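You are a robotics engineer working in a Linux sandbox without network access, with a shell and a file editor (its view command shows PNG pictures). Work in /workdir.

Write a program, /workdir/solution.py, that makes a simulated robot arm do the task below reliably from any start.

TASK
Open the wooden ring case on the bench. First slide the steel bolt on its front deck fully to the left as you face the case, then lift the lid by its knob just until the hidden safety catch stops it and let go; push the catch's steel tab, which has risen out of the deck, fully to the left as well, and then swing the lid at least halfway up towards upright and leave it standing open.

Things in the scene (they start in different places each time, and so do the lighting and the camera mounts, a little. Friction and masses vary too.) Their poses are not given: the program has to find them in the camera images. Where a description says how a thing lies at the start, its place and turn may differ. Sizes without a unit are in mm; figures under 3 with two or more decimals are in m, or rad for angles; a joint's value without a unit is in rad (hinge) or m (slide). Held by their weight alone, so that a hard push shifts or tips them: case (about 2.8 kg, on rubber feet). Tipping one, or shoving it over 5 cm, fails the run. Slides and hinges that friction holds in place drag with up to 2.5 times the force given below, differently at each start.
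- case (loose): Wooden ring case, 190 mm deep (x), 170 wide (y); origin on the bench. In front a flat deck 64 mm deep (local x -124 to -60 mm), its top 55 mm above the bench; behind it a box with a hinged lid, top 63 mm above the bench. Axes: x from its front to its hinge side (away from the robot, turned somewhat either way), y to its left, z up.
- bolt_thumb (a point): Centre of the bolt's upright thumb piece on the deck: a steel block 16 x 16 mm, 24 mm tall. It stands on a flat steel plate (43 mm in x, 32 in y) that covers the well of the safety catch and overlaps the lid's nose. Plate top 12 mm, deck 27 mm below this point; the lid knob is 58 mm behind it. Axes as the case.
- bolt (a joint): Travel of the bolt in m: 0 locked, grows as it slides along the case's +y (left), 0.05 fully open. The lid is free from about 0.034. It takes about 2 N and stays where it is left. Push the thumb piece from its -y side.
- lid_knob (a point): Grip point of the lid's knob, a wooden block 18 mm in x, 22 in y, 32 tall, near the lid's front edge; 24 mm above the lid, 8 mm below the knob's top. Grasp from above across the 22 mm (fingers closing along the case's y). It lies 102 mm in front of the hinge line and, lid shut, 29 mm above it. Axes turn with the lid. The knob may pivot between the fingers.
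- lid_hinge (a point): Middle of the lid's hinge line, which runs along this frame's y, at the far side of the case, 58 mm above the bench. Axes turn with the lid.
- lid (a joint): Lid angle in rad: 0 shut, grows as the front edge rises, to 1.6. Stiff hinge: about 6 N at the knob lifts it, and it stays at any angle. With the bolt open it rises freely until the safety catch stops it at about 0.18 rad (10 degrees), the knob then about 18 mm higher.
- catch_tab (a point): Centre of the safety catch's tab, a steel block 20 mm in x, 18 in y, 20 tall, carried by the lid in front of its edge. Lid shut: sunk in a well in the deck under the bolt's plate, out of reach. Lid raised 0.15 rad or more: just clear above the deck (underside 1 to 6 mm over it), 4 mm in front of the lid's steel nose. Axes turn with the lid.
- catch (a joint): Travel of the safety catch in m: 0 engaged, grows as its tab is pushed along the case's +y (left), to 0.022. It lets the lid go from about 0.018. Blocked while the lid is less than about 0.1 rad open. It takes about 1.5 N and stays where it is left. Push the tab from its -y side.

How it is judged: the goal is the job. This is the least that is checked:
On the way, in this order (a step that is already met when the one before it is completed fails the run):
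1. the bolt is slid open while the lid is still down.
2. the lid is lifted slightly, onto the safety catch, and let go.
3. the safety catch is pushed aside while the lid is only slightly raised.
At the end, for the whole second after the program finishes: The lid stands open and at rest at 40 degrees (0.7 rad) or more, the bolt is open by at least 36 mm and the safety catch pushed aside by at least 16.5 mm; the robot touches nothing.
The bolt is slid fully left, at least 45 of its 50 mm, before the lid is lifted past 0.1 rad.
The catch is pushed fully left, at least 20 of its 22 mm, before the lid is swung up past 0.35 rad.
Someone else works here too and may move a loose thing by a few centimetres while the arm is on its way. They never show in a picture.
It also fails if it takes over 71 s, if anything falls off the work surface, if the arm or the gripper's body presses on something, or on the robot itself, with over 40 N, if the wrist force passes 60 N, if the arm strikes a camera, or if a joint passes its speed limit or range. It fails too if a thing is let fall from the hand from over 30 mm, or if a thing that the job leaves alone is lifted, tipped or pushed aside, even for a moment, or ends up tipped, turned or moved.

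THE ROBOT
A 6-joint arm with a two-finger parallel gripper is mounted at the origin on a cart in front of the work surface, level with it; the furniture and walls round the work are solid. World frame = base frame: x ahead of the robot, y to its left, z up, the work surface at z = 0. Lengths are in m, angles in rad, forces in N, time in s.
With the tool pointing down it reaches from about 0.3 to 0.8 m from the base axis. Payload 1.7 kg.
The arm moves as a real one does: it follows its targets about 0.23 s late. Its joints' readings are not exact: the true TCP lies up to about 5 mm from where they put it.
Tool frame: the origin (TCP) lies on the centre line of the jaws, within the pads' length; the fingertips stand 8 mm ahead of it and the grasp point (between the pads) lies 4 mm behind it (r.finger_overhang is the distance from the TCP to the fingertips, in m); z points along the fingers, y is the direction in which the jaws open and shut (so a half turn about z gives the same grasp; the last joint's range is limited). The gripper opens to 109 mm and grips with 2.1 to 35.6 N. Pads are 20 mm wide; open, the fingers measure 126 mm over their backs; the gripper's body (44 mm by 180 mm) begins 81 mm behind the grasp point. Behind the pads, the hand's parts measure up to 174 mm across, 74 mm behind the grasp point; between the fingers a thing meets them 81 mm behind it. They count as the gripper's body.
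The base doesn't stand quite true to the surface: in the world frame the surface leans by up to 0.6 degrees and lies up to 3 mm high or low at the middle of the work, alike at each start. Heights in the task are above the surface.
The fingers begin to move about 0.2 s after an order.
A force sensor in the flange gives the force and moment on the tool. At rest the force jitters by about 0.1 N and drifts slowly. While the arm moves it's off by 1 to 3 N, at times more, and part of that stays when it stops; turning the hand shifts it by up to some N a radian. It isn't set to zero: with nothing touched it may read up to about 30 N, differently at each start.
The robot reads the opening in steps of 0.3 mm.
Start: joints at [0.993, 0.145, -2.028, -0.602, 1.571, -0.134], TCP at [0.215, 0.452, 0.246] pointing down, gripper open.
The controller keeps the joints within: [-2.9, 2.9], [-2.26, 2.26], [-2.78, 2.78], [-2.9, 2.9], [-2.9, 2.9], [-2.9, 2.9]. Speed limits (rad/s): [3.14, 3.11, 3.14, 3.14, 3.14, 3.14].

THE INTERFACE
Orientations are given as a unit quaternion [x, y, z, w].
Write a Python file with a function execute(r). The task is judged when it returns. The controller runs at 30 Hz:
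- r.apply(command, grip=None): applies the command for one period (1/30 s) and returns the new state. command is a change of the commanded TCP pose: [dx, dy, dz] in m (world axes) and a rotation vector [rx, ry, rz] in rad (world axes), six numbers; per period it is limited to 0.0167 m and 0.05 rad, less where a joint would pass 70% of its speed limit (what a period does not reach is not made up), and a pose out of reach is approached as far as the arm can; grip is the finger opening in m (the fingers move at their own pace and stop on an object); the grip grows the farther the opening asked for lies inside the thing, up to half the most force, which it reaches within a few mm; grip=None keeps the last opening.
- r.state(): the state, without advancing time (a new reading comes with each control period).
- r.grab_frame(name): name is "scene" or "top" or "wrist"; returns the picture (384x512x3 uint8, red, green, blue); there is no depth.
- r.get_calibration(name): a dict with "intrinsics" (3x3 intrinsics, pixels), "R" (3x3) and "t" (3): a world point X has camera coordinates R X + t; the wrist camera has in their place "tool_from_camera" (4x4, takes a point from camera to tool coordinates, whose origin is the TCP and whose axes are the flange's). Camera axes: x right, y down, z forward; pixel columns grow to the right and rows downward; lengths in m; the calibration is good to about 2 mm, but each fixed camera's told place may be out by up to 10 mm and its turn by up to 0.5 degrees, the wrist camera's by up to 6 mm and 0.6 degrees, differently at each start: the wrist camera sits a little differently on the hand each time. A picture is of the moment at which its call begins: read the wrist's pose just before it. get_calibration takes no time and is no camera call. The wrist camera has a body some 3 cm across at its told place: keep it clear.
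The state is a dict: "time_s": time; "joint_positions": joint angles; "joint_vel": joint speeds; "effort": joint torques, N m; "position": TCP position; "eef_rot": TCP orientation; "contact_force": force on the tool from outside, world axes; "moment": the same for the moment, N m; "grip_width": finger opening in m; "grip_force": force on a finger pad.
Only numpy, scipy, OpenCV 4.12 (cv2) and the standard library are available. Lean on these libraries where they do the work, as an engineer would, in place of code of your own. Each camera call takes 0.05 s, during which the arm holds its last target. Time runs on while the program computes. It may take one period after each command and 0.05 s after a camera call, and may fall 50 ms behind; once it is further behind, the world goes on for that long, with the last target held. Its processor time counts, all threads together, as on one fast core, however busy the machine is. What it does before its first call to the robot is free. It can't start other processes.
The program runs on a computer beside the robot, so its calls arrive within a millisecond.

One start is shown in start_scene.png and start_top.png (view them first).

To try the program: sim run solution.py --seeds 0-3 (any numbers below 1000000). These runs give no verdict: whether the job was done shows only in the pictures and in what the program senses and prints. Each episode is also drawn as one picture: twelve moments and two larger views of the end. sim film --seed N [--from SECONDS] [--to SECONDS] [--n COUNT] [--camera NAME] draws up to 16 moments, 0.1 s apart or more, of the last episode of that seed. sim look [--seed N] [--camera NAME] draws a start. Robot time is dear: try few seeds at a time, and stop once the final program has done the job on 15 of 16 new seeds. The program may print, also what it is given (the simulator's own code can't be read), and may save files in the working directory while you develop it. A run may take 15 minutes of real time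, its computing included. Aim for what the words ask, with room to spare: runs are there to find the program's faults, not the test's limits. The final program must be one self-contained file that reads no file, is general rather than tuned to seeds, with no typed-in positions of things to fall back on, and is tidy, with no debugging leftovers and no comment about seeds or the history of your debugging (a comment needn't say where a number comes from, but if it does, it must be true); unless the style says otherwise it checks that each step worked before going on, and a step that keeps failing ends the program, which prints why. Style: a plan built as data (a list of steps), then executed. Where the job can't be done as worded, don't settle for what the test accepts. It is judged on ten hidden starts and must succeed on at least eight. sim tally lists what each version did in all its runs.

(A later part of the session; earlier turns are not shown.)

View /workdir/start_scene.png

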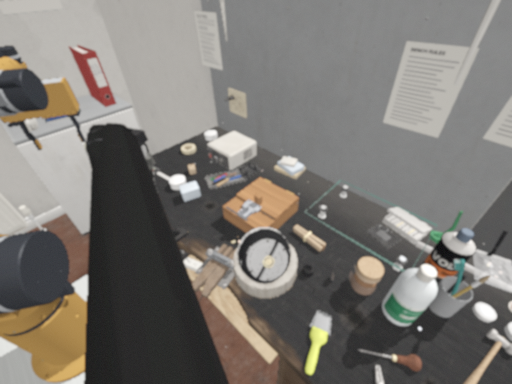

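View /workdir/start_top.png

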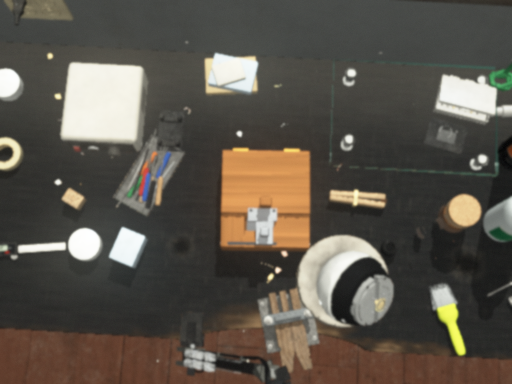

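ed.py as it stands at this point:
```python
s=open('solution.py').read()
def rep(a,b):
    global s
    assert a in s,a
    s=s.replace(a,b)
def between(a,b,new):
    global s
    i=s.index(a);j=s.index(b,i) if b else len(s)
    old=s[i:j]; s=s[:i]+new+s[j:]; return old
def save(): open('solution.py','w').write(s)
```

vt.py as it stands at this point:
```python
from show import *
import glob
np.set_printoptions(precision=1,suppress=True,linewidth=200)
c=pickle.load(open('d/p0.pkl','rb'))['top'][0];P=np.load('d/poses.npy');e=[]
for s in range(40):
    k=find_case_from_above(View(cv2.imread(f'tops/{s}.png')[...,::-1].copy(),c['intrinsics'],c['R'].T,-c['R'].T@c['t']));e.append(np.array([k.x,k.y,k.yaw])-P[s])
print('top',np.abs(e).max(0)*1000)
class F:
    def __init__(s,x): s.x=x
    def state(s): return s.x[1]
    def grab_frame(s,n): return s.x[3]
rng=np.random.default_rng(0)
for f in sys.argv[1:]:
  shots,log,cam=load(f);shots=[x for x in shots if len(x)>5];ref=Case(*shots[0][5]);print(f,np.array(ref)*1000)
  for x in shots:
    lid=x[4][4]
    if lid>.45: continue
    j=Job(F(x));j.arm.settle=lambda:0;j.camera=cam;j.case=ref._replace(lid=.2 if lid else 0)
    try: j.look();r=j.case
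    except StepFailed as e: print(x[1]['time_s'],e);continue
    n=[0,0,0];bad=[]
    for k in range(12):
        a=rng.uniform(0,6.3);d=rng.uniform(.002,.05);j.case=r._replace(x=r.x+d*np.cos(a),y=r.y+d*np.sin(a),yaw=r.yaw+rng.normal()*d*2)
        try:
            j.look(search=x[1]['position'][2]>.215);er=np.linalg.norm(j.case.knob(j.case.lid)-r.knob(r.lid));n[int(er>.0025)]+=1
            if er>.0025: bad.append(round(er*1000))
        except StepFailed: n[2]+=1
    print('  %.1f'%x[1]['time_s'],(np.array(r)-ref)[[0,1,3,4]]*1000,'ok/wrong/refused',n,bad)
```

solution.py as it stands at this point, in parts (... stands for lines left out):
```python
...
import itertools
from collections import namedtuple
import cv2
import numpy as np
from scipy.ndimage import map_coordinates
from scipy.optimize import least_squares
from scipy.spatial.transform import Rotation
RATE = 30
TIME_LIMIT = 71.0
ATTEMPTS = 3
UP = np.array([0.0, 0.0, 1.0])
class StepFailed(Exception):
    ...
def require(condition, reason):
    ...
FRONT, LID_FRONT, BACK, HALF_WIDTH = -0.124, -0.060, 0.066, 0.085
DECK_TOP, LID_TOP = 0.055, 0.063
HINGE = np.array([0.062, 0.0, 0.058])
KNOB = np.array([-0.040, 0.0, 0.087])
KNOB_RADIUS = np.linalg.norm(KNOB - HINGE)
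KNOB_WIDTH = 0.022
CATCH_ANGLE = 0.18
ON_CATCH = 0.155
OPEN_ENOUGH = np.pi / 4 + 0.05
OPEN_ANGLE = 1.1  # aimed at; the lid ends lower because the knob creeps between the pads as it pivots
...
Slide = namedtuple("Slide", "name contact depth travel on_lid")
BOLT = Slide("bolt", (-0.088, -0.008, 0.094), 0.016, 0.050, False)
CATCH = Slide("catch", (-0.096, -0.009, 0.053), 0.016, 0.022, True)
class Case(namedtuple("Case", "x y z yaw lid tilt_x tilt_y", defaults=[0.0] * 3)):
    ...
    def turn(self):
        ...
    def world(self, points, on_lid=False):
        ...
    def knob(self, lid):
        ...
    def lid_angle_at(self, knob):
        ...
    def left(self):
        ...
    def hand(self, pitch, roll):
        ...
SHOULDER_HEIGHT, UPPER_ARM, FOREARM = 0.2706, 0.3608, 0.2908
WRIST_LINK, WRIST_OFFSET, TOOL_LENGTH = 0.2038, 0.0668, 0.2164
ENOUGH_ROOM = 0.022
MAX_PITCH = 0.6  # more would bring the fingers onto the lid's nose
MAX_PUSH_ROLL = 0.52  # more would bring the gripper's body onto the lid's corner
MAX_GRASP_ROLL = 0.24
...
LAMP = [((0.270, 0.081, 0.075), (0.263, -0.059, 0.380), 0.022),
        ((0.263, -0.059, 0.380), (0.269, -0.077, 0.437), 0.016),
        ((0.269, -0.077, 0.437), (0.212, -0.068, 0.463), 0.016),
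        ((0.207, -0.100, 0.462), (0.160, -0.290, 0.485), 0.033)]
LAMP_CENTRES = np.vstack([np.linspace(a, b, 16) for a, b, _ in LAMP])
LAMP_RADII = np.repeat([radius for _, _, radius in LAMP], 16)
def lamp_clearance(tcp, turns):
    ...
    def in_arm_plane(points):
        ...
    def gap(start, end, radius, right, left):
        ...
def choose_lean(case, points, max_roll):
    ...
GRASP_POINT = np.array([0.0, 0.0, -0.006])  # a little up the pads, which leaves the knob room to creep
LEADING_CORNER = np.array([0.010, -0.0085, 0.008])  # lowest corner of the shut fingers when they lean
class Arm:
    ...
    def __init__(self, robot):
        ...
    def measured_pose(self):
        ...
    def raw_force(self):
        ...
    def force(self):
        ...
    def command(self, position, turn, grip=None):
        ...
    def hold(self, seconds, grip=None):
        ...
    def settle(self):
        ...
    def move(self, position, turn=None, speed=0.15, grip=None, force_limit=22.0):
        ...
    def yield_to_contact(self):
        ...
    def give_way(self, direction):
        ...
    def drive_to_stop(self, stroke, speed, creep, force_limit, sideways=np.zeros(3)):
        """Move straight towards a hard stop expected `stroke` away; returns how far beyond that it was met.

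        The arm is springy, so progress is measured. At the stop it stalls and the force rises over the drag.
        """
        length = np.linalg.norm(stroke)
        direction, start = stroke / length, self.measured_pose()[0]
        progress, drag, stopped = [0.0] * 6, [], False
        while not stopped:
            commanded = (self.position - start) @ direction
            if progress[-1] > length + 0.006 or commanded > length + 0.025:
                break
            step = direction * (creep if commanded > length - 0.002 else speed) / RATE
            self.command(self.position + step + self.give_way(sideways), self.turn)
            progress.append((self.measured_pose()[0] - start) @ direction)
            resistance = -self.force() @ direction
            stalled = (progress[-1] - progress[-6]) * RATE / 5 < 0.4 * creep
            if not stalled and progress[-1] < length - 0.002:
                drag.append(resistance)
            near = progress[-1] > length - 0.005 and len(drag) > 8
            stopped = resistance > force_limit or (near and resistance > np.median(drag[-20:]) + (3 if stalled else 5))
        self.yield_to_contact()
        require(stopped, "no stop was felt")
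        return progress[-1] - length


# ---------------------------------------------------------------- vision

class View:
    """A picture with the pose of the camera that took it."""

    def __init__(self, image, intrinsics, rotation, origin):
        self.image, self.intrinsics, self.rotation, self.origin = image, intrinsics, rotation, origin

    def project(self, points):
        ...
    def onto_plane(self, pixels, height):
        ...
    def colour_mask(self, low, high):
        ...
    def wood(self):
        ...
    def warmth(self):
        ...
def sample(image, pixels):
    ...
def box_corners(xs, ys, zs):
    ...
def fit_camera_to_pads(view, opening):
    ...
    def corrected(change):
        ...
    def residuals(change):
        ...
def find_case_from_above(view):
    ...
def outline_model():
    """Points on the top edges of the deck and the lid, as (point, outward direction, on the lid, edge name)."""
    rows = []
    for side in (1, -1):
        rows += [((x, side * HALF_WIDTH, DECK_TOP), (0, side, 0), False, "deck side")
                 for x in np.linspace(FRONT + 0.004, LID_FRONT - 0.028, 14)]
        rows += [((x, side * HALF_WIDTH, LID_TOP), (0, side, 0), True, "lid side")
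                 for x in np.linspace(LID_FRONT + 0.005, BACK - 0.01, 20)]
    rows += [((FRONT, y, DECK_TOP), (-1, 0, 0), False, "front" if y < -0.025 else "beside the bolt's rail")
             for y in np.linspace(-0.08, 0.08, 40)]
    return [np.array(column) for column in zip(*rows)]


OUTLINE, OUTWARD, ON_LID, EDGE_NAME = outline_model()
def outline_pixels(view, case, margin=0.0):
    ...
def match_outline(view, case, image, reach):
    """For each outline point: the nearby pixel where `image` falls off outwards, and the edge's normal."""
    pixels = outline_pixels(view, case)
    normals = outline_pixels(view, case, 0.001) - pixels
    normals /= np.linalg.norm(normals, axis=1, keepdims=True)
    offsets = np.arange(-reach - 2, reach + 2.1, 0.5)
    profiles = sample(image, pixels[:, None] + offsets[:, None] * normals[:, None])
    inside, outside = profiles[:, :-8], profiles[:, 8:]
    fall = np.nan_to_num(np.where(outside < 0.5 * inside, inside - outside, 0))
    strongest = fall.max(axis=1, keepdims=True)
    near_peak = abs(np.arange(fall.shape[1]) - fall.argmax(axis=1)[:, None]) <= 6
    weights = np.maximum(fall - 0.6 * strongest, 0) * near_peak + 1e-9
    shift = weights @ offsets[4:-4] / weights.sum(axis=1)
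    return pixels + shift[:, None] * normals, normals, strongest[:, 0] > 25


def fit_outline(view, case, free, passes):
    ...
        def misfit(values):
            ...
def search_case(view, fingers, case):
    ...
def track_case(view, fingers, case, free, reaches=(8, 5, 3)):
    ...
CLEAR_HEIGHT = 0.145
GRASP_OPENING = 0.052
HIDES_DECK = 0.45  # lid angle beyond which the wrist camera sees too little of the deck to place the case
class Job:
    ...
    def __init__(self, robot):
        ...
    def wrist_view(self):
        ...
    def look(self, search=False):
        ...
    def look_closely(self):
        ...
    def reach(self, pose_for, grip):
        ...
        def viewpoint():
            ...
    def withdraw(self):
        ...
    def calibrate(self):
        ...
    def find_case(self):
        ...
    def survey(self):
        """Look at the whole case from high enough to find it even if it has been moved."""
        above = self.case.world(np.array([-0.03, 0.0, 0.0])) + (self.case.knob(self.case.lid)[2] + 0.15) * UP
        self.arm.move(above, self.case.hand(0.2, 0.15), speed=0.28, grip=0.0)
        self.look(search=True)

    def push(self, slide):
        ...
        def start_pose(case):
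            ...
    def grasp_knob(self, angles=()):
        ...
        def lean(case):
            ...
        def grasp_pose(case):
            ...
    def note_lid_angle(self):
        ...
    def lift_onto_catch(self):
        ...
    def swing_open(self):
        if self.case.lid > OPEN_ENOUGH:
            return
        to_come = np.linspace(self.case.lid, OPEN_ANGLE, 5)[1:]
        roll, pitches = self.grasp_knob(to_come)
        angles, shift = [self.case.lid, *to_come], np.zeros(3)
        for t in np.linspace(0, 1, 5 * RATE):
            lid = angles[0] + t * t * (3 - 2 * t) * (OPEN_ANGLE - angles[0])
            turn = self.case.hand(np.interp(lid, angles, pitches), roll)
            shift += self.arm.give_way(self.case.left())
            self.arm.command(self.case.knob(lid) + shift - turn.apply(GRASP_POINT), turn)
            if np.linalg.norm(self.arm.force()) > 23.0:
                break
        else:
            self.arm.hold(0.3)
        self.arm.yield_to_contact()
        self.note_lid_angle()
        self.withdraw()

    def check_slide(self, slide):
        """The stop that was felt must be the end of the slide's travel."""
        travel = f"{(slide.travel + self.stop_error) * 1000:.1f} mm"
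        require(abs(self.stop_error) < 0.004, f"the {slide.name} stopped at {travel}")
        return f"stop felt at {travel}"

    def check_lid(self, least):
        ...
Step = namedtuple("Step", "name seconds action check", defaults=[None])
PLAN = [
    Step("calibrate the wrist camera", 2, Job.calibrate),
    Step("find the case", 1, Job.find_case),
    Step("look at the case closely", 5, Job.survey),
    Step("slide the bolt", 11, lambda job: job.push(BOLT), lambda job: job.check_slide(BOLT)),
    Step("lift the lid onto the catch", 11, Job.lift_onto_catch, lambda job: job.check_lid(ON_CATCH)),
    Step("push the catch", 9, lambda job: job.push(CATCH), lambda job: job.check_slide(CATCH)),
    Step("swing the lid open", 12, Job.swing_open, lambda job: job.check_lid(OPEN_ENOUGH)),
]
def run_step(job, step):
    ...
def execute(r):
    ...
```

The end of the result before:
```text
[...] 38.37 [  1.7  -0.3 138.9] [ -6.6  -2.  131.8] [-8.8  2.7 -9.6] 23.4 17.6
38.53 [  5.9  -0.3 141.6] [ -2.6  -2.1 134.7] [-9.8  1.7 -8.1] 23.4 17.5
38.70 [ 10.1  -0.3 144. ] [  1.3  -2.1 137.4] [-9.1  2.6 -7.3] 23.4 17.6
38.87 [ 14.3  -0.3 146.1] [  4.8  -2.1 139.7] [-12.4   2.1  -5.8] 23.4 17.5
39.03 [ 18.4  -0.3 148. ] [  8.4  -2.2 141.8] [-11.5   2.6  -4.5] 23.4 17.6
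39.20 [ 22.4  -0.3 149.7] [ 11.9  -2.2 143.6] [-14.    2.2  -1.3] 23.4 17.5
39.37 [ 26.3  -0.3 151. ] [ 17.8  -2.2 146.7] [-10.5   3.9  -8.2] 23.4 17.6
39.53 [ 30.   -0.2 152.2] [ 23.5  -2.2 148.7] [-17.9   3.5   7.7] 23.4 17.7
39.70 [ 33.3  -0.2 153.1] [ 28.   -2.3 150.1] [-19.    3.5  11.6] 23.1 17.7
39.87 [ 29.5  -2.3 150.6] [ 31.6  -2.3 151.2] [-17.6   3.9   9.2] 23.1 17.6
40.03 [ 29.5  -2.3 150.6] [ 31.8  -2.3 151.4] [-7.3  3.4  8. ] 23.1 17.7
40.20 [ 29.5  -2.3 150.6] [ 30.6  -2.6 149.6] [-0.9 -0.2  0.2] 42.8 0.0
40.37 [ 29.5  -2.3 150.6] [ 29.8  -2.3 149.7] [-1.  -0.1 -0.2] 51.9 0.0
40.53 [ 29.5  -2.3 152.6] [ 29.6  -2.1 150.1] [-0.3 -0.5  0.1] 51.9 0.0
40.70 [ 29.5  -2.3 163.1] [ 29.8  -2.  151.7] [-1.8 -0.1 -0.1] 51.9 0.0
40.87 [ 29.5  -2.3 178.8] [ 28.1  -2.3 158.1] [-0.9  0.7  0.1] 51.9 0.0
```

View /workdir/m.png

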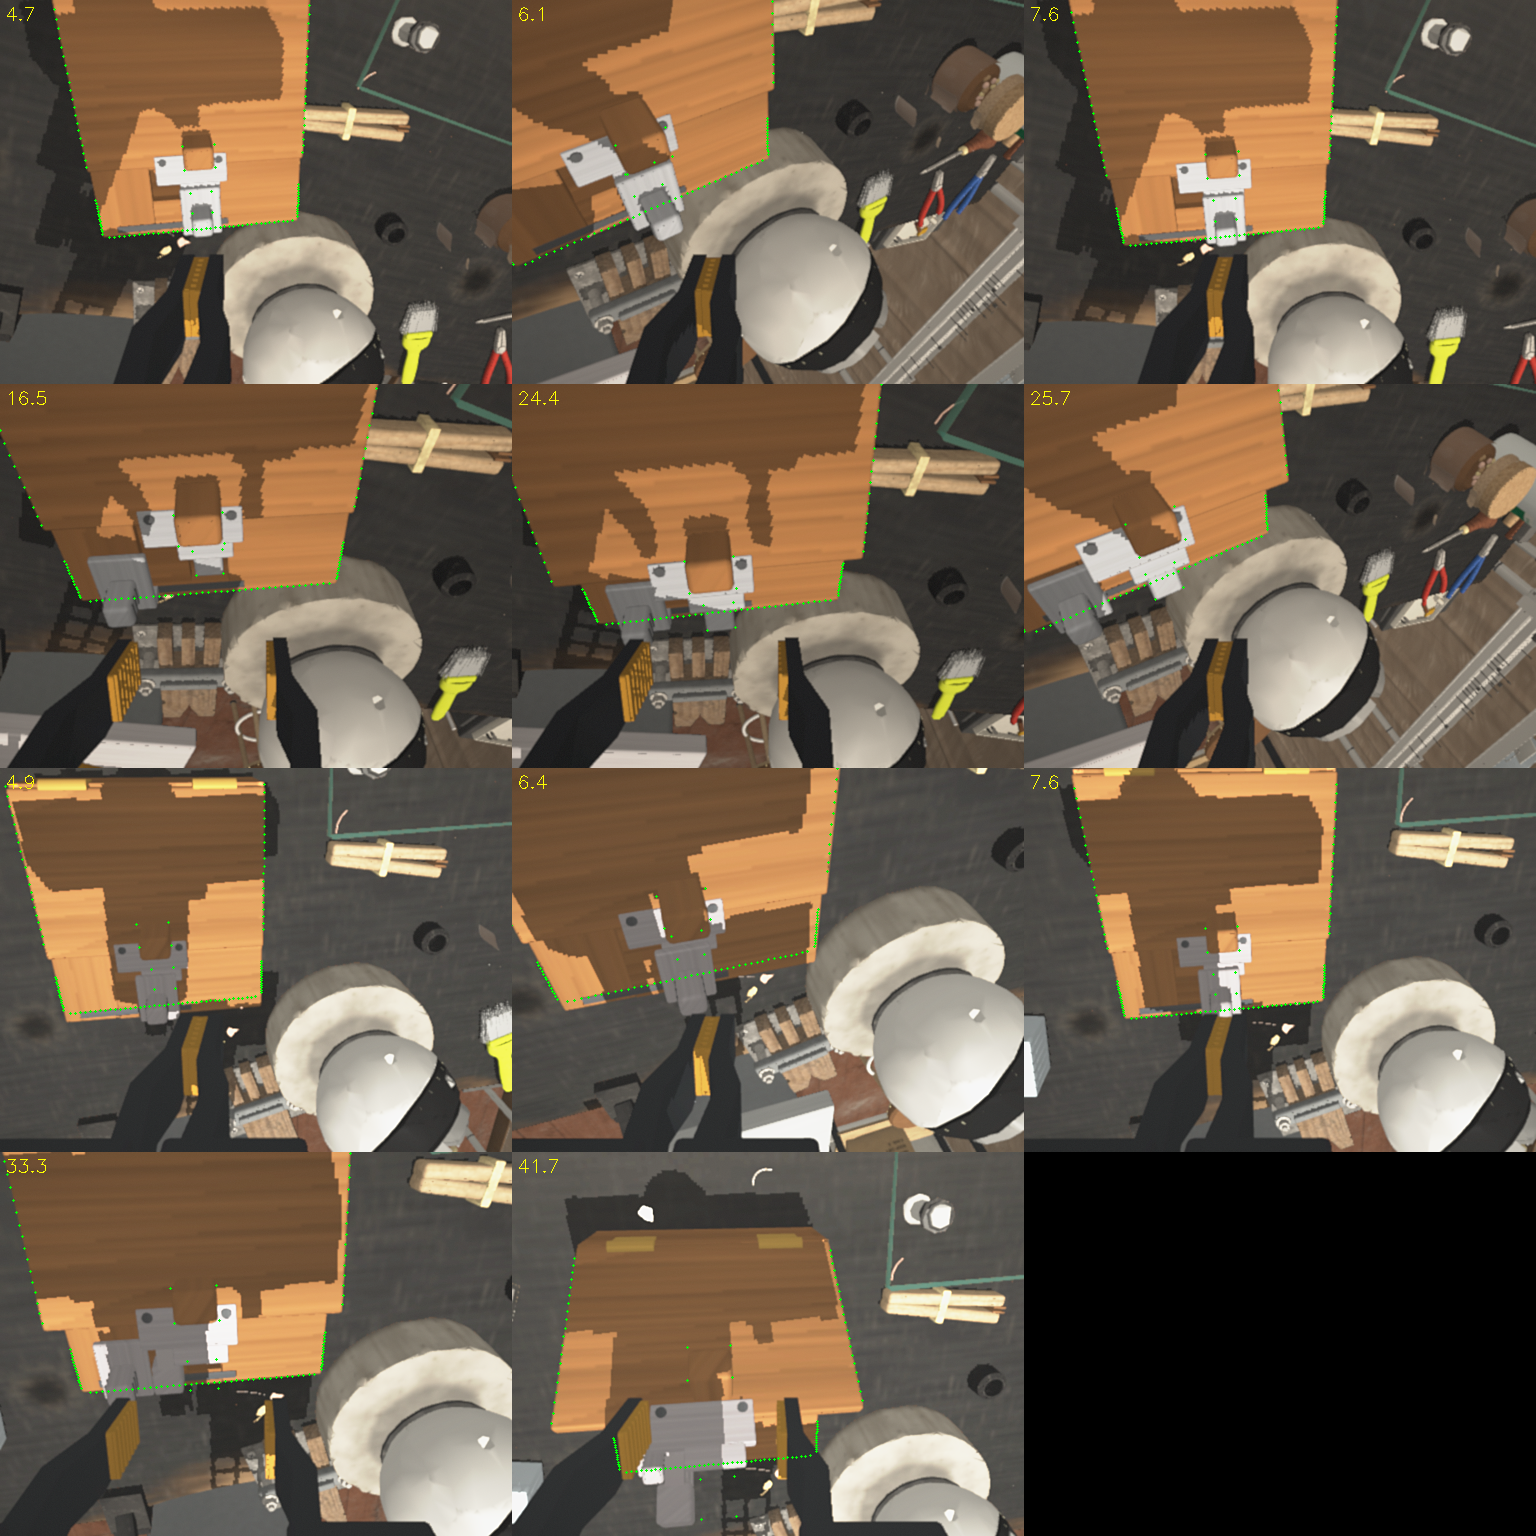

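```bash
cd /workdir; python3 - <<'E'
from ed import *
rep("np.where(outside < 0.5 * inside, inside - outside, 0))","np.where(outside < np.minimum(0.5 * inside, NOT_WOOD), inside - outside, 0))")
rep("class View:","NOT_WOOD = 38  # red minus blue stays above this on wood, even in shadow\n\n\nclass View:")
rep("BACK - 0.01, 20)","BACK - 0.01, 32)")
rep("np.array([-0.03, 0.0, 0.0])","np.array([-0.045, 0.0, 0.0])")
rep("length - 0.005 and len","length - 0.006 and len");rep("abs(self.stop_error) < 0.004","abs(self.stop_error) < 0.005")
rep('''            shift += self.arm.give_way(self.case.left())
            self.arm.command(self.case.knob(lid) + shift - turn.apply(GRASP_POINT), turn)
            if np.linalg.norm(self.arm.force()) > 23.0:
                break
''','''            radial = (self.case.knob(lid) - self.case.world(HINGE)) / KNOB_RADIUS
            shift += self.arm.give_way(self.case.left()) + self.arm.give_way(radial)
            self.arm.command(self.case.knob(lid) + shift - turn.apply(GRASP_POINT), turn)
            force = self.arm.force()
            if force @ np.cross(radial, self.case.left()) > 21.0 or np.linalg.norm(force) > 30.0:
                break
''')
save()
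E
sed -i 's/-.03,0,.237/-.045,0,.237/' plan_check.py; python3 plan_check.py | awk -F'min' '{print $2, $1}' | sort -n | head -3; python3 vt.py d/run_613_364.pkl d/run_655_-43.pkl d/run_582_-347.pkl; python3 -c "
from solution import *
c=Case(.6,0,0,0,0);print(np.cross((c.knob(0)-c.world(HINGE))/KNOB_RADIUS,c.left()))"; cat solution.py
```

```text
 17 at 12 [[0.6, 0.52], [0.5, 0.12], [0.6, 0.52], [0.45, 0.35, 0.3, 0.3, 0.3, 0.04]] 29 [ 0.614 -0.033  0.352] 
 18 at 12 [[0.6, 0.52], [0.45, 0.24], [0.6, 0.52], [0.4, 0.3, 0.3, 0.3, 0.3, 0.24]] 22 [ 0.641 -0.051  0.193] 
 18 at 8 [[0.5, 0.43], [0.3, 0.24], [0.4, 0.52], [0.3, 0.3, 0.25, 0.2, 0.1, 0.24]] 3 [ 0.65  -0.043 -0.053] 
top [ 27.2  40.4 112.4]
d/run_613_364.pkl [614.9 -31.1  -5.3 363.4   0.   16.4  11.6]
  4.7 [-0.  -0.  -0.1  0. ] ok/wrong/refused [12, 0, 0] []
  6.1 [ 0.3 -0.9 -3.   0. ] ok/wrong/refused [1, 0, 11] []
  7.6 [-0.  -0.   0.1  0. ] ok/wrong/refused [12, 0, 0] []
  16.5 [-0.6 -0.6 -1.4  0. ] ok/wrong/refused [2, 0, 10] []
  24.4 [ -0.6  -0.4  -0.7 181. ] ok/wrong/refused [1, 0, 11] []
  25.7 [ -0.2  -0.4   1.3 177.9] ok/wrong/refused [1, 1, 10] [3]
  27.1 [ -0.1   0.1  -0.9 182.5] ok/wrong/refused [12, 0, 0] []
  35.3 [ -0.5  -0.2  -2.1 179.3] ok/wrong/refused [3, 0, 9] []
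d/run_655_-43.pkl [647.5 -17.9  -5.9 -48.8   0.   22.7  15. ]
4.8667 the case's outline does not fit the picture
6.3667 the case's outline does not fit the picture
7.5833 the case's outline does not fit the picture
16.1667 the case's outline does not fit the picture
25.2167 the case's outline does not fit the picture
26.3667 the case's outline does not fit the picture
33.2833 the case's outline does not fit the picture
d/run_582_-347.pkl [ 577.   -23.3   -5.8 -352.5    0.    11.5   24.8]
  4.5 [-0.  -0.   0.2  0. ] ok/wrong/refused [12, 0, 0] []
  5.9 [ 0.6 -1.4 -4.2  0. ] ok/wrong/refused [0, 0, 12] []
  13.5 [ 0.1 -0.7  0.8  0. ] ok/wrong/refused [0, 0, 12] []
  22.3 [  0.1  -1.1  -0.1 174.5] ok/wrong/refused [2, 0, 10] []
  23.5 [  1.3  -1.9  -4.  173.3] ok/wrong/refused [0, 1, 11] [19]
  30.2 [  0.   -0.7   4.2 178.4] ok/wrong/refused [1, 1, 10] [3]
[-0.2734754  0.        -0.961879 ]
"""Open the ring case: slide the bolt, lift the lid onto its catch, push the catch, swing the lid up.

The job is the list PLAN at the end of the file. Each step is an action and a check of its result.
Lengths are in m, angles in rad, forces in N. "Case frame": x from front to hinge, y left, z up.
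"""
import itertools
from collections import namedtuple

import cv2
import numpy as np
from scipy.ndimage import map_coordinates
from scipy.optimize import least_squares
from scipy.spatial.transform import Rotation

RATE = 30
TIME_LIMIT = 71.0
ATTEMPTS = 3
UP = np.array([0.0, 0.0, 1.0])


class StepFailed(Exception):
    """A step did not work; the message says why."""


def require(condition, reason):
    if not condition:
        raise StepFailed(reason)


# ---------------------------------------------------------------- the case

FRONT, LID_FRONT, BACK, HALF_WIDTH = -0.124, -0.060, 0.066, 0.085
DECK_TOP, LID_TOP = 0.055, 0.063
HINGE = np.array([0.062, 0.0, 0.058])
KNOB = np.array([-0.040, 0.0, 0.087])
KNOB_RADIUS = np.linalg.norm(KNOB - HINGE)
KNOB_WIDTH = 0.022
CATCH_ANGLE = 0.18
ON_CATCH = 0.155
OPEN_ENOUGH = np.pi / 4 + 0.05
OPEN_ANGLE = 1.1  # aimed at; the lid ends lower because the knob creeps between the pads as it pivots

# contact: where the fingers' rear edge meets the top edge of the block's -y face (case frame, lid shut).
# depth: how far the lowest fingertip corner reaches below that.
Slide = namedtuple("Slide", "name contact depth travel on_lid")
BOLT = Slide("bolt", (-0.088, -0.008, 0.094), 0.016, 0.050, False)
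CATCH = Slide("catch", (-0.096, -0.009, 0.053), 0.016, 0.022, True)


class Case(namedtuple("Case", "x y z yaw lid tilt_x tilt_y", defaults=[0.0] * 3)):
    """Pose of the case in the world (the tilts are those of the bench as the camera sees it), and its lid angle."""

    def turn(self):
        return Rotation.from_rotvec(self.yaw * UP)

    def world(self, points, on_lid=False):
        if on_lid:
            points = HINGE + Rotation.from_rotvec([0, self.lid, 0]).apply(points - HINGE)
        return Rotation.from_euler("xyz", [self.tilt_x, self.tilt_y, self.yaw]).apply(points) + self[:3]

    def knob(self, lid):
        return self._replace(lid=lid).world(KNOB, on_lid=True)

    def lid_angle_at(self, knob):
        """The lid angle that puts the knob nearest to a world point."""
        x, _, z = self.turn().inv().apply(knob - self.world(HINGE))
        return np.arctan2(z, -x) - np.arctan2(KNOB[2] - HINGE[2], HINGE[0] - KNOB[0])

    def left(self):
        return self.turn().apply([0.0, 1.0, 0.0])

    def hand(self, pitch, roll):
        """Tool orientation: jaws across the case, wrist leaning to its back (pitch) and left (roll)."""
        return self.turn() * Rotation.from_euler("XYX", [-roll, pitch, np.pi])


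# ---------------------------------------------------------------- room for the arm

SHOULDER_HEIGHT, UPPER_ARM, FOREARM = 0.2706, 0.3608, 0.2908
WRIST_LINK, WRIST_OFFSET, TOOL_LENGTH = 0.2038, 0.0668, 0.2164
ENOUGH_ROOM = 0.022
MAX_PITCH = 0.6  # more would bring the fingers onto the lid's nose
MAX_PUSH_ROLL = 0.52  # more would bring the gripper's body onto the lid's corner
MAX_GRASP_ROLL = 0.24

# The lamp clamped to the bench's front edge stands under the forearm: capsules (end, end, radius).
LAMP = [((0.270, 0.081, 0.075), (0.263, -0.059, 0.380), 0.022),
        ((0.263, -0.059, 0.380), (0.269, -0.077, 0.437), 0.016),
        ((0.269, -0.077, 0.437), (0.212, -0.068, 0.463), 0.016),
        ((0.207, -0.100, 0.462), (0.160, -0.290, 0.485), 0.033)]
LAMP_CENTRES = np.vstack([np.linspace(a, b, 16) for a, b, _ in LAMP])
LAMP_RADII = np.repeat([radius for _, _, radius in LAMP], 16)


def lamp_clearance(tcp, turns):
    """Gap between the arm and the lamp for each tool orientation; -1 where the pose is out of reach."""
    axis = np.atleast_2d(turns.apply(UP))
    wrist = tcp - TOOL_LENGTH * axis
    azimuth = np.arctan2(wrist[:, 1], wrist[:, 0]) - np.arcsin(WRIST_OFFSET / np.hypot(*wrist[:, :2].T))
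    unturn = np.exp(-1j * azimuth)[:, None]

    def in_arm_plane(points):
        """As (outward + i * up, leftward)."""
        flat = (points[..., 0] + 1j * points[..., 1]) * unturn
        return flat.real + 1j * points[..., 2], flat.imag

    pointing = in_arm_plane(axis[:, None])[0]
    shoulder = 1j * SHOULDER_HEIGHT
    joint4 = in_arm_plane(wrist[:, None])[0] - WRIST_LINK * 1j * pointing / abs(pointing)
    span = abs(joint4 - shoulder)
    bend = np.arccos(np.clip((UPPER_ARM ** 2 + span ** 2 - FOREARM ** 2) / (2 * UPPER_ARM * span), -1, 1))
    elbow = shoulder + UPPER_ARM * (joint4 - shoulder) / span * np.exp(1j * bend)
    lamp, side = in_arm_plane(LAMP_CENTRES)

    def gap(start, end, radius, right, left):
        link = end - start
        along = np.clip(((lamp - start) * np.conj(link)).real / (abs(link) ** 2 + 1e-12), 0, 1)
        radial = abs(lamp - start - along * link) - radius
        lateral = np.maximum(right - side, side - left)
        return (np.hypot(np.maximum(radial, 0), np.maximum(lateral, 0)) - LAMP_RADII).min(axis=1)

    gaps = np.min([gap(shoulder, elbow, 0.038, 0.037, 0.103), gap(elbow, elbow, 0.050, -0.020, 0.150),
                   gap(elbow, joint4, 0.030, -0.028, 0.028), gap(joint4, joint4, 0.040, -0.068, 0.080)], axis=0)
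    return np.where(span[:, 0] < UPPER_ARM + FOREARM - 0.015, gaps, -1.0)


def choose_lean(case, points, max_roll):
    """One roll, and a pitch for each TCP point, that lean no more than it takes to clear the lamp."""
    pitches = np.linspace(0.1, MAX_PITCH, 11)
    options = []
    for roll in np.linspace(0, max_roll, 7):
        turns = Rotation.concatenate([case.hand(pitch, roll) for pitch in pitches])
        room = np.minimum([lamp_clearance(point, turns) for point in points], ENOUGH_ROOM)
        best = (room - 0.004 * abs(pitches - 0.3)).argmax(axis=1)
        options.append((room[range(len(points)), best].min(), roll, pitches[best]))
    room, roll, chosen = max(options, key=lambda option: option[0] - 0.005 * option[1])
    require(room > 0, "no arm posture reaches the case without touching the lamp")
    return roll, chosen


# ---------------------------------------------------------------- motion

GRASP_POINT = np.array([0.0, 0.0, -0.006])  # a little up the pads, which leaves the knob room to creep
LEADING_CORNER = np.array([0.010, -0.0085, 0.008])  # lowest corner of the shut fingers when they lean


class Arm:
    """Keeps the commanded TCP pose and moves it smoothly, watching the wrist force."""

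    def __init__(self, robot):
        self.robot = robot
        self.position, self.turn = self.measured_pose()
        self.force_zero = self.raw_force()

    def measured_pose(self):
        state = self.robot.state()
        return np.array(state["position"]), Rotation.from_quat(state["eef_rot"])

    def raw_force(self):
        return np.array(self.robot.state()["contact_force"])

    def force(self):
        return self.raw_force() - self.force_zero

    def command(self, position, turn, grip=None):
        self.robot.apply(np.r_[position - self.position, (turn * self.turn.inv()).as_rotvec()], grip)
        self.position, self.turn = position, turn

    def hold(self, seconds, grip=None):
        for _ in range(round(seconds * RATE)):
            self.command(self.position, self.turn, grip)

    def settle(self):
        """Wait for the free arm to stand still, then take that as the zero of force."""
        self.hold(0.25)
        for _ in range(RATE):
            if np.abs(self.robot.state()["joint_vel"]).max() < 0.01:
                break
            self.hold(1 / RATE)
        self.force_zero = self.raw_force()
        self.position, self.turn = self.measured_pose()

    def move(self, position, turn=None, speed=0.15, grip=None, force_limit=22.0):
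        start, start_turn = self.position, self.turn
        rotation = np.zeros(3) if turn is None else (turn * start_turn.inv()).as_rotvec()
        seconds = 1.5 * max(np.linalg.norm(position - start) / speed, np.linalg.norm(rotation) / 0.9, 0.2)
        for t in np.linspace(0, 1, int(seconds * RATE) + 1)[1:]:
            share = t * t * (3 - 2 * t)
            self.command(start + share * (position - start),
                         Rotation.from_rotvec(share * rotation) * start_turn, grip)
            if np.linalg.norm(self.force()) > force_limit:
                self.yield_to_contact()
                raise StepFailed("the hand met something on its way")

    def yield_to_contact(self):
        """Draw the target back to where the arm is, so that it stops pressing on."""
        position = self.measured_pose()[0]
        for point in np.linspace(self.position, position, 3)[1:]:
            self.command(point, self.turn)

    def give_way(self, direction):
        """This period's shift along `direction` that eases a sideways load on something held."""
        load = self.force() @ direction
        return direction * (load - np.clip(load, -2.0, 2.0)) * 0.0003 / RATE

    def drive_to_stop(self, stroke, speed, creep, force_limit, sideways=np.zeros(3)):
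        """Move straight towards a hard stop expected `stroke` away; returns how far beyond that it was met.

        The arm is springy, so progress is measured. At the stop it stalls and the force rises over the drag.
        """
        length = np.linalg.norm(stroke)
        direction, start = stroke / length, self.measured_pose()[0]
        progress, drag, stopped = [0.0] * 6, [], False
        while not stopped:
            commanded = (self.position - start) @ direction
            if progress[-1] > length + 0.006 or commanded > length + 0.025:
                break
            step = direction * (creep if commanded > length - 0.002 else speed) / RATE
            self.command(self.position + step + self.give_way(sideways), self.turn)
            progress.append((self.measured_pose()[0] - start) @ direction)
            resistance = -self.force() @ direction
            stalled = (progress[-1] - progress[-6]) * RATE / 5 < 0.4 * creep
            if not stalled and progress[-1] < length - 0.002:
                drag.append(resistance)
            near = progress[-1] > length - 0.006 and len(drag) > 8
            stopped = resistance > force_limit or (near and resistance > np.median(drag[-20:]) + (3 if stalled else 5))
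        self.yield_to_contact()
        require(stopped, "no stop was felt")
        return progress[-1] - length


# ---------------------------------------------------------------- vision

NOT_WOOD = 38  # red minus blue stays above this on wood, even in shadow


class View:
    """A picture with the pose of the camera that took it."""

    def __init__(self, image, intrinsics, rotation, origin):
        self.image, self.intrinsics, self.rotation, self.origin = image, intrinsics, rotation, origin

    def project(self, points):
        rays = (points - self.origin) @ self.rotation @ self.intrinsics.T
        return rays[..., :2] / rays[..., 2:]

    def onto_plane(self, pixels, height):
        rays = np.c_[pixels, np.ones(len(pixels))] @ np.linalg.inv(self.intrinsics).T @ self.rotation.T
        return self.origin + rays * (height - self.origin[2]) / rays[:, 2:]

    def colour_mask(self, low, high):
        return cv2.inRange(cv2.cvtColor(self.image, cv2.COLOR_RGB2HSV), low, high)

    def wood(self):
        return self.colour_mask((8, 95, 60), (27, 255, 255))

    def warmth(self):
        """Red minus blue: high on wood, lit or shaded, and near zero on steel and on the bench."""
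        return self.image[..., 0].astype(np.float32) - self.image[..., 2]


def sample(image, pixels):
    """Image values at (column, row) positions; NaN outside the picture."""
    return map_coordinates(image, [pixels[..., 1], pixels[..., 0]], output=float, order=1, cval=np.nan)


def box_corners(xs, ys, zs):
    return np.array(list(itertools.product(xs, ys, zs)))


def fit_camera_to_pads(view, opening):
    """Correct the wrist camera's pose on the hand so that the yellow pads appear where they are seen."""
    angles = np.arange(16) * np.pi / 8
    directions = np.array([np.cos(angles), np.sin(angles)])
    pads = [box_corners((-0.0091, 0.0091), side * (opening / 2 + np.array([-0.0003, 0.0028])), (-0.0222, 0.0043))
            for side in (-1, 1)]
    count, labels, stats, centres = cv2.connectedComponentsWithStats(view.colour_mask((16, 110, 70), (32, 255, 255)))
    blobs = [i for i in range(1, count) if stats[i, cv2.CC_STAT_AREA] > 150]
    require(len(blobs) >= 2, "the finger pads are not seen")
    extents = []
    for pad in pads:
        blob = min(blobs, key=lambda i: np.linalg.norm(centres[i] - view.project(pad.mean(axis=0))))
        extents.append((np.argwhere(labels == blob)[:, ::-1] @ directions).max(axis=0) + 0.4)

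    def corrected(change):
        rotation = Rotation.from_rotvec(change[3:]).as_matrix() @ view.rotation
        return View(None, view.intrinsics, rotation, view.origin + change[:3])

    def residuals(change):
        expected = [(corrected(change).project(pad) @ directions).max(axis=0) for pad in pads]
        return np.r_[np.ravel(expected) - np.ravel(extents), change[3:] / 0.003]

    fit = least_squares(residuals, np.zeros(6), x_scale=0.001, loss="soft_l1")
    require(np.median(abs(fit.fun)) < 1.0 and np.linalg.norm(fit.x[:3]) < 0.015, "the finger pads do not fit")
    return corrected(fit.x)


def find_case_from_above(view):
    """Rough pose of the shut case: the wood-coloured rectangle of its size."""
    mask = cv2.morphologyEx(view.colour_mask((8, 100, 110), (27, 255, 255)), cv2.MORPH_CLOSE, np.ones((3, 3)))
    mask = cv2.morphologyEx(mask, cv2.MORPH_OPEN, cv2.getStructuringElement(cv2.MORPH_ELLIPSE, (23, 23)))
    outlines = cv2.findContours(mask, cv2.RETR_EXTERNAL, cv2.CHAIN_APPROX_SIMPLE)[0]
    for outline in sorted(outlines, key=cv2.contourArea, reverse=True)[:5]:
        points = view.onto_plane(outline[:, 0], LID_TOP)[:, :2]
        centre, size, degrees = cv2.minAreaRect(np.float32(points))
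        if np.allclose(sorted(size), (2 * HALF_WIDTH, BACK - FRONT), atol=0.03):
            yaw = np.radians((degrees + 45) % 90 - 45)
            x, y = np.array(centre) - (FRONT + BACK) / 2 * np.array([np.cos(yaw), np.sin(yaw)])
            return Case(x, y, 0.0, yaw)
    raise StepFailed("the case is not seen from above")


def outline_model():
    """Points on the top edges of the deck and the lid, as (point, outward direction, on the lid, edge name)."""
    rows = []
    for side in (1, -1):
        rows += [((x, side * HALF_WIDTH, DECK_TOP), (0, side, 0), False, "deck side")
                 for x in np.linspace(FRONT + 0.004, LID_FRONT - 0.028, 14)]
        rows += [((x, side * HALF_WIDTH, LID_TOP), (0, side, 0), True, "lid side")
                 for x in np.linspace(LID_FRONT + 0.005, BACK - 0.01, 32)]
    rows += [((FRONT, y, DECK_TOP), (-1, 0, 0), False, "front" if y < -0.025 else "beside the bolt's rail")
             for y in np.linspace(-0.08, 0.08, 40)]
    return [np.array(column) for column in zip(*rows)]


OUTLINE, OUTWARD, ON_LID, EDGE_NAME = outline_model()


def outline_pixels(view, case, margin=0.0):
    points = OUTLINE + margin * OUTWARD
    return view.project(np.where(ON_LID[:, None], case.world(points, on_lid=True), case.world(points)))


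def match_outline(view, case, image, reach):
    """For each outline point: the nearby pixel where `image` falls off outwards, and the edge's normal."""
    pixels = outline_pixels(view, case)
    normals = outline_pixels(view, case, 0.001) - pixels
    normals /= np.linalg.norm(normals, axis=1, keepdims=True)
    offsets = np.arange(-reach - 2, reach + 2.1, 0.5)
    profiles = sample(image, pixels[:, None] + offsets[:, None] * normals[:, None])
    inside, outside = profiles[:, :-8], profiles[:, 8:]
    fall = np.nan_to_num(np.where(outside < np.minimum(0.5 * inside, NOT_WOOD), inside - outside, 0))
    strongest = fall.max(axis=1, keepdims=True)
    near_peak = abs(np.arange(fall.shape[1]) - fall.argmax(axis=1)[:, None]) <= 6
    weights = np.maximum(fall - 0.6 * strongest, 0) * near_peak + 1e-9
    shift = weights @ offsets[4:-4] / weights.sum(axis=1)
    return pixels + shift[:, None] * normals, normals, strongest[:, 0] > 25


def fit_outline(view, case, free, passes):
    """Refine the fields `free` of `case` in passes of (image, reach in pixels); also names the edges that fit."""
    for image, reach in passes:
        targets, normals, found = match_outline(view, case, image, reach)
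        require(found.sum() >= 15, "too little of the case's outline is seen")

        def misfit(values):
            trial = case._replace(**dict(zip(free, values)))
            across = ((outline_pixels(view, trial) - targets) * normals).sum(axis=1)[found]
            return np.r_[across, trial.tilt_x / 0.01, trial.tilt_y / 0.01]

        fit = least_squares(misfit, [getattr(case, name) for name in free], x_scale="jac",
                            loss="soft_l1" if reach > 10 else "cauchy", f_scale=min(reach / 6, 4),
                            xtol=1e-5, ftol=1e-3, max_nfev=25)
        case = case._replace(**dict(zip(free, fit.x)))
    return case, list(EDGE_NAME[found][abs(fit.fun[:-2]) < 2.0])


def search_case(view, fingers, case):
    """Bring a pose that may be several centimetres off roughly onto the wooden patch in the picture."""
    wood = cv2.morphologyEx(view.wood() & ~fingers, cv2.MORPH_OPEN, np.ones((3, 3)))
    outlines = cv2.findContours(wood, cv2.RETR_EXTERNAL, cv2.CHAIN_APPROX_SIMPLE)[0]
    hulls = [cv2.convexHull(outline) for outline in outlines if cv2.contourArea(outline) > 8000]
    require(hulls, "the case is not in the wrist camera's view")
    middle = tuple(view.project(case.world(np.array([0.0, 0.0, LID_TOP]), on_lid=True)))
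    hull = max(hulls, key=lambda hull: cv2.pointPolygonTest(hull, middle, True))
    silhouette = cv2.fillConvexPoly(np.zeros(wood.shape, np.float32), hull, 100)
    without_rail = cv2.morphologyEx(view.warmth(), cv2.MORPH_CLOSE, np.ones((11, 11)))
    passes = [(silhouette, 130), (silhouette, 60), (silhouette, 20), (without_rail, 12)]
    return fit_outline(view, case, ["x", "y", "yaw"], passes)[0]


def track_case(view, fingers, case, free, reaches=(8, 5, 3)):
    """Fit a pose whose outline is right to within reaches[0] pixels onto the edges of the wood."""
    warmth = view.warmth()
    warmth[fingers > 0] = np.nan
    case, edges = fit_outline(view, case, free, [(warmth, reach) for reach in reaches])
    require(edges.count("lid side") >= 8 and (edges.count("front") >= 4 or "x" not in free),
            "the case's outline does not fit the picture")
    return case


# ---------------------------------------------------------------- the job

CLEAR_HEIGHT = 0.145
GRASP_OPENING = 0.052
HIDES_DECK = 0.45  # lid angle beyond which the wrist camera sees too little of the deck to place the case


class Job:
    """The actions and checks that PLAN is made of, and what is known about the case."""

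    def __init__(self, robot):
        self.robot = robot
        self.arm = Arm(robot)
        self.camera = None
        self.case = None
        self.stop_error = None

    def wrist_view(self):
        """A wrist picture taken at rest, and a mask of where the fingers are in it."""
        self.arm.settle()
        position, turn = self.arm.measured_pose()
        half = self.robot.state()["grip_width"] / 2
        view = View(self.robot.grab_frame("wrist"), self.camera.intrinsics,
                    turn.as_matrix() @ self.camera.rotation, position + turn.apply(self.camera.origin))
        fingers = np.zeros(view.image.shape[:2], np.uint8)
        for side in (-1, 1):
            corners = box_corners((-0.012, 0.012), (side * (half - 0.003), side * (half + 0.015)), (-0.07, 0.008))
            cv2.fillConvexPoly(fingers, cv2.convexHull(np.int32(self.camera.project(corners))), 255)
        return view, fingers

    def look(self, search=False):
        """Bring the case's pose up to date; with `search` it may have moved by several centimetres."""
        view, fingers = self.wrist_view()
        if self.case.lid > HIDES_DECK:
            self.case = track_case(view, fingers, self.case, ["lid"], reaches=(40, 12, 5, 3))
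            return
        case, free = self.case, ["x", "y", "yaw"] + (["lid"] if self.case.lid else [])
        if search:
            case = search_case(view, fingers, case)
            free += [] if case.lid else ["z", "tilt_x", "tilt_y"]
        self.case = track_case(view, fingers, case, free)

    def look_closely(self):
        """Look from where the hand is; if the case is not found where it was, survey it afresh."""
        try:
            self.look()
        except StepFailed:
            self.survey()

    def reach(self, pose_for, grip):
        """Come down onto pose_for(case), with a last look on the way in case someone has moved it."""
        def viewpoint():
            return self.case.knob(self.case.lid) + self.case.turn().apply([-0.02, 0.0, 0.07])

        self.arm.move(viewpoint(), pose_for(self.case)[1], grip=grip)
        self.look_closely()
        position, turn = pose_for(self.case)
        if np.linalg.norm(viewpoint() - self.arm.position) > 0.01:
            self.arm.move(viewpoint(), turn, grip=grip)
        self.arm.move(position + 0.04 * UP, turn)
        self.arm.move(position, speed=0.06, force_limit=8.0)
        self.arm.settle()

    def withdraw(self):
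        """Let go of anything held and rise straight up, clear of the case."""
        if self.robot.state()["grip_width"] > 0.005:
            self.arm.hold(0.6, GRASP_OPENING)
        height = max(CLEAR_HEIGHT, self.case.knob(self.case.lid)[2] + 0.055, self.arm.position[2])
        self.arm.move(np.r_[self.arm.position[:2], height], speed=0.1, force_limit=np.inf)

    def calibrate(self):
        self.arm.hold(0.6, grip=0.09)
        self.arm.settle()
        told = self.robot.get_calibration("wrist")
        mount = np.array(told["tool_from_camera"])
        view = View(self.robot.grab_frame("wrist"), np.array(told["intrinsics"]), mount[:3, :3], mount[:3, 3])
        self.camera = fit_camera_to_pads(view, self.robot.state()["grip_width"])

    def find_case(self):
        told = self.robot.get_calibration("top")
        rotation = np.array(told["R"]).T
        self.case = find_case_from_above(
            View(self.robot.grab_frame("top"), np.array(told["intrinsics"]), rotation, -rotation @ told["t"]))

    def survey(self):
        """Look at the whole case from high enough to find it even if it has been moved."""
        above = self.case.world(np.array([-0.045, 0.0, 0.0])) + (self.case.knob(self.case.lid)[2] + 0.15) * UP
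        self.arm.move(above, self.case.hand(0.2, 0.15), speed=0.28, grip=0.0)
        self.look(search=True)

    def push(self, slide):
        """Push a slide to its left stop with the side of the shut fingers."""
        gap = 0.007

        def start_pose(case):
            contact = case.world(np.subtract(slide.contact, (0, gap, 0)), slide.on_lid)
            roll, (pitch,) = choose_lean(case, [contact - case.turn().apply([0.012, 0.012, 0.005])], MAX_PUSH_ROLL)
            turn = case.hand(pitch, roll)
            axis = turn.apply(UP)
            return contact - axis * slide.depth / axis[2] - turn.apply(LEADING_CORNER), turn

        self.reach(start_pose, grip=0.0)
        stroke = (gap + slide.travel) * self.case.left()
        self.stop_error = self.arm.drive_to_stop(stroke, speed=0.02, creep=0.005, force_limit=13.0)
        self.arm.move(self.arm.position - 0.006 * self.case.left(), speed=0.02, force_limit=np.inf)
        self.withdraw()

    def grasp_knob(self, angles=()):
        """Take the knob; returns the hand's roll, and its pitch now and at each of the lid `angles` to come."""
        def lean(case):
            return choose_lean(case, [case.knob(lid) for lid in [case.lid, *angles]], MAX_GRASP_ROLL)

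        def grasp_pose(case):
            roll, pitches = lean(case)
            turn = case.hand(pitches[0], roll)
            return case.knob(case.lid) - turn.apply(GRASP_POINT), turn

        self.reach(grasp_pose, GRASP_OPENING)
        self.arm.hold(0.7, grip=0.0)
        width = self.robot.state()["grip_width"]
        require(-0.004 < width - KNOB_WIDTH < 0.008, f"the fingers closed to {width * 1000:.0f} mm, not on the knob")
        return lean(self.case)

    def note_lid_angle(self):
        """Take the lid angle from where the hand holds the knob."""
        position, turn = self.arm.measured_pose()
        self.case = self.case._replace(lid=self.case.lid_angle_at(position + turn.apply(GRASP_POINT)))

    def lift_onto_catch(self):
        if self.case.lid > ON_CATCH:
            return
        self.grasp_knob()
        stroke = self.case.knob(CATCH_ANGLE) - self.case.knob(self.case.lid)
        try:
            self.arm.drive_to_stop(stroke, speed=0.01, creep=0.003, force_limit=19.0, sideways=self.case.left())
        finally:
            self.note_lid_angle()
        self.withdraw()

    def swing_open(self):
        if self.case.lid > OPEN_ENOUGH:
            return
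        to_come = np.linspace(self.case.lid, OPEN_ANGLE, 5)[1:]
        roll, pitches = self.grasp_knob(to_come)
        angles, shift = [self.case.lid, *to_come], np.zeros(3)
        for t in np.linspace(0, 1, 5 * RATE):
            lid = angles[0] + t * t * (3 - 2 * t) * (OPEN_ANGLE - angles[0])
            turn = self.case.hand(np.interp(lid, angles, pitches), roll)
            radial = (self.case.knob(lid) - self.case.world(HINGE)) / KNOB_RADIUS
            shift += self.arm.give_way(self.case.left()) + self.arm.give_way(radial)
            self.arm.command(self.case.knob(lid) + shift - turn.apply(GRASP_POINT), turn)
            force = self.arm.force()
            if force @ np.cross(radial, self.case.left()) > 21.0 or np.linalg.norm(force) > 30.0:
                break
        else:
            self.arm.hold(0.3)
        self.arm.yield_to_contact()
        self.note_lid_angle()
        self.withdraw()

    def check_slide(self, slide):
        """The stop that was felt must be the end of the slide's travel."""
        travel = f"{(slide.travel + self.stop_error) * 1000:.1f} mm"
        require(abs(self.stop_error) < 0.005, f"the {slide.name} stopped at {travel}")
        return f"stop felt at {travel}"

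    def check_lid(self, least):
        self.look_closely()
        require(self.case.lid > least, f"the lid is only {self.case.lid:.2f} rad open")
        return f"lid seen at {self.case.lid:.2f} rad"


Step = namedtuple("Step", "name seconds action check", defaults=[None])

PLAN = [
    Step("calibrate the wrist camera", 2, Job.calibrate),
    Step("find the case", 1, Job.find_case),
    Step("look at the case closely", 5, Job.survey),
    Step("slide the bolt", 11, lambda job: job.push(BOLT), lambda job: job.check_slide(BOLT)),
    Step("lift the lid onto the catch", 11, Job.lift_onto_catch, lambda job: job.check_lid(ON_CATCH)),
    Step("push the catch", 9, lambda job: job.push(CATCH), lambda job: job.check_slide(CATCH)),
    Step("swing the lid open", 12, Job.swing_open, lambda job: job.check_lid(OPEN_ENOUGH)),
]


def run_step(job, step):
    """Try a step until its check passes; False if it keeps failing or there is no time left for it."""
    for attempt in range(ATTEMPTS):
        if job.robot.state()["time_s"] + step.seconds > TIME_LIMIT:
            print(f"no time left to {step.name}")
            return False
        try:
            if attempt and step.check:
                job.survey()
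            step.action(job)
            print(f"done: {step.name}" + (f" ({step.check(job)})" if step.check else ""))
            return True
        except StepFailed as failure:
            print(f"could not {step.name}: {failure}")
            if job.case is not None:
                job.withdraw()
    return False


def execute(r):
    job = Job(r)
    for step in PLAN:
        if not run_step(job, step):
            print(f"stopped: unable to {step.name}")
            return
```

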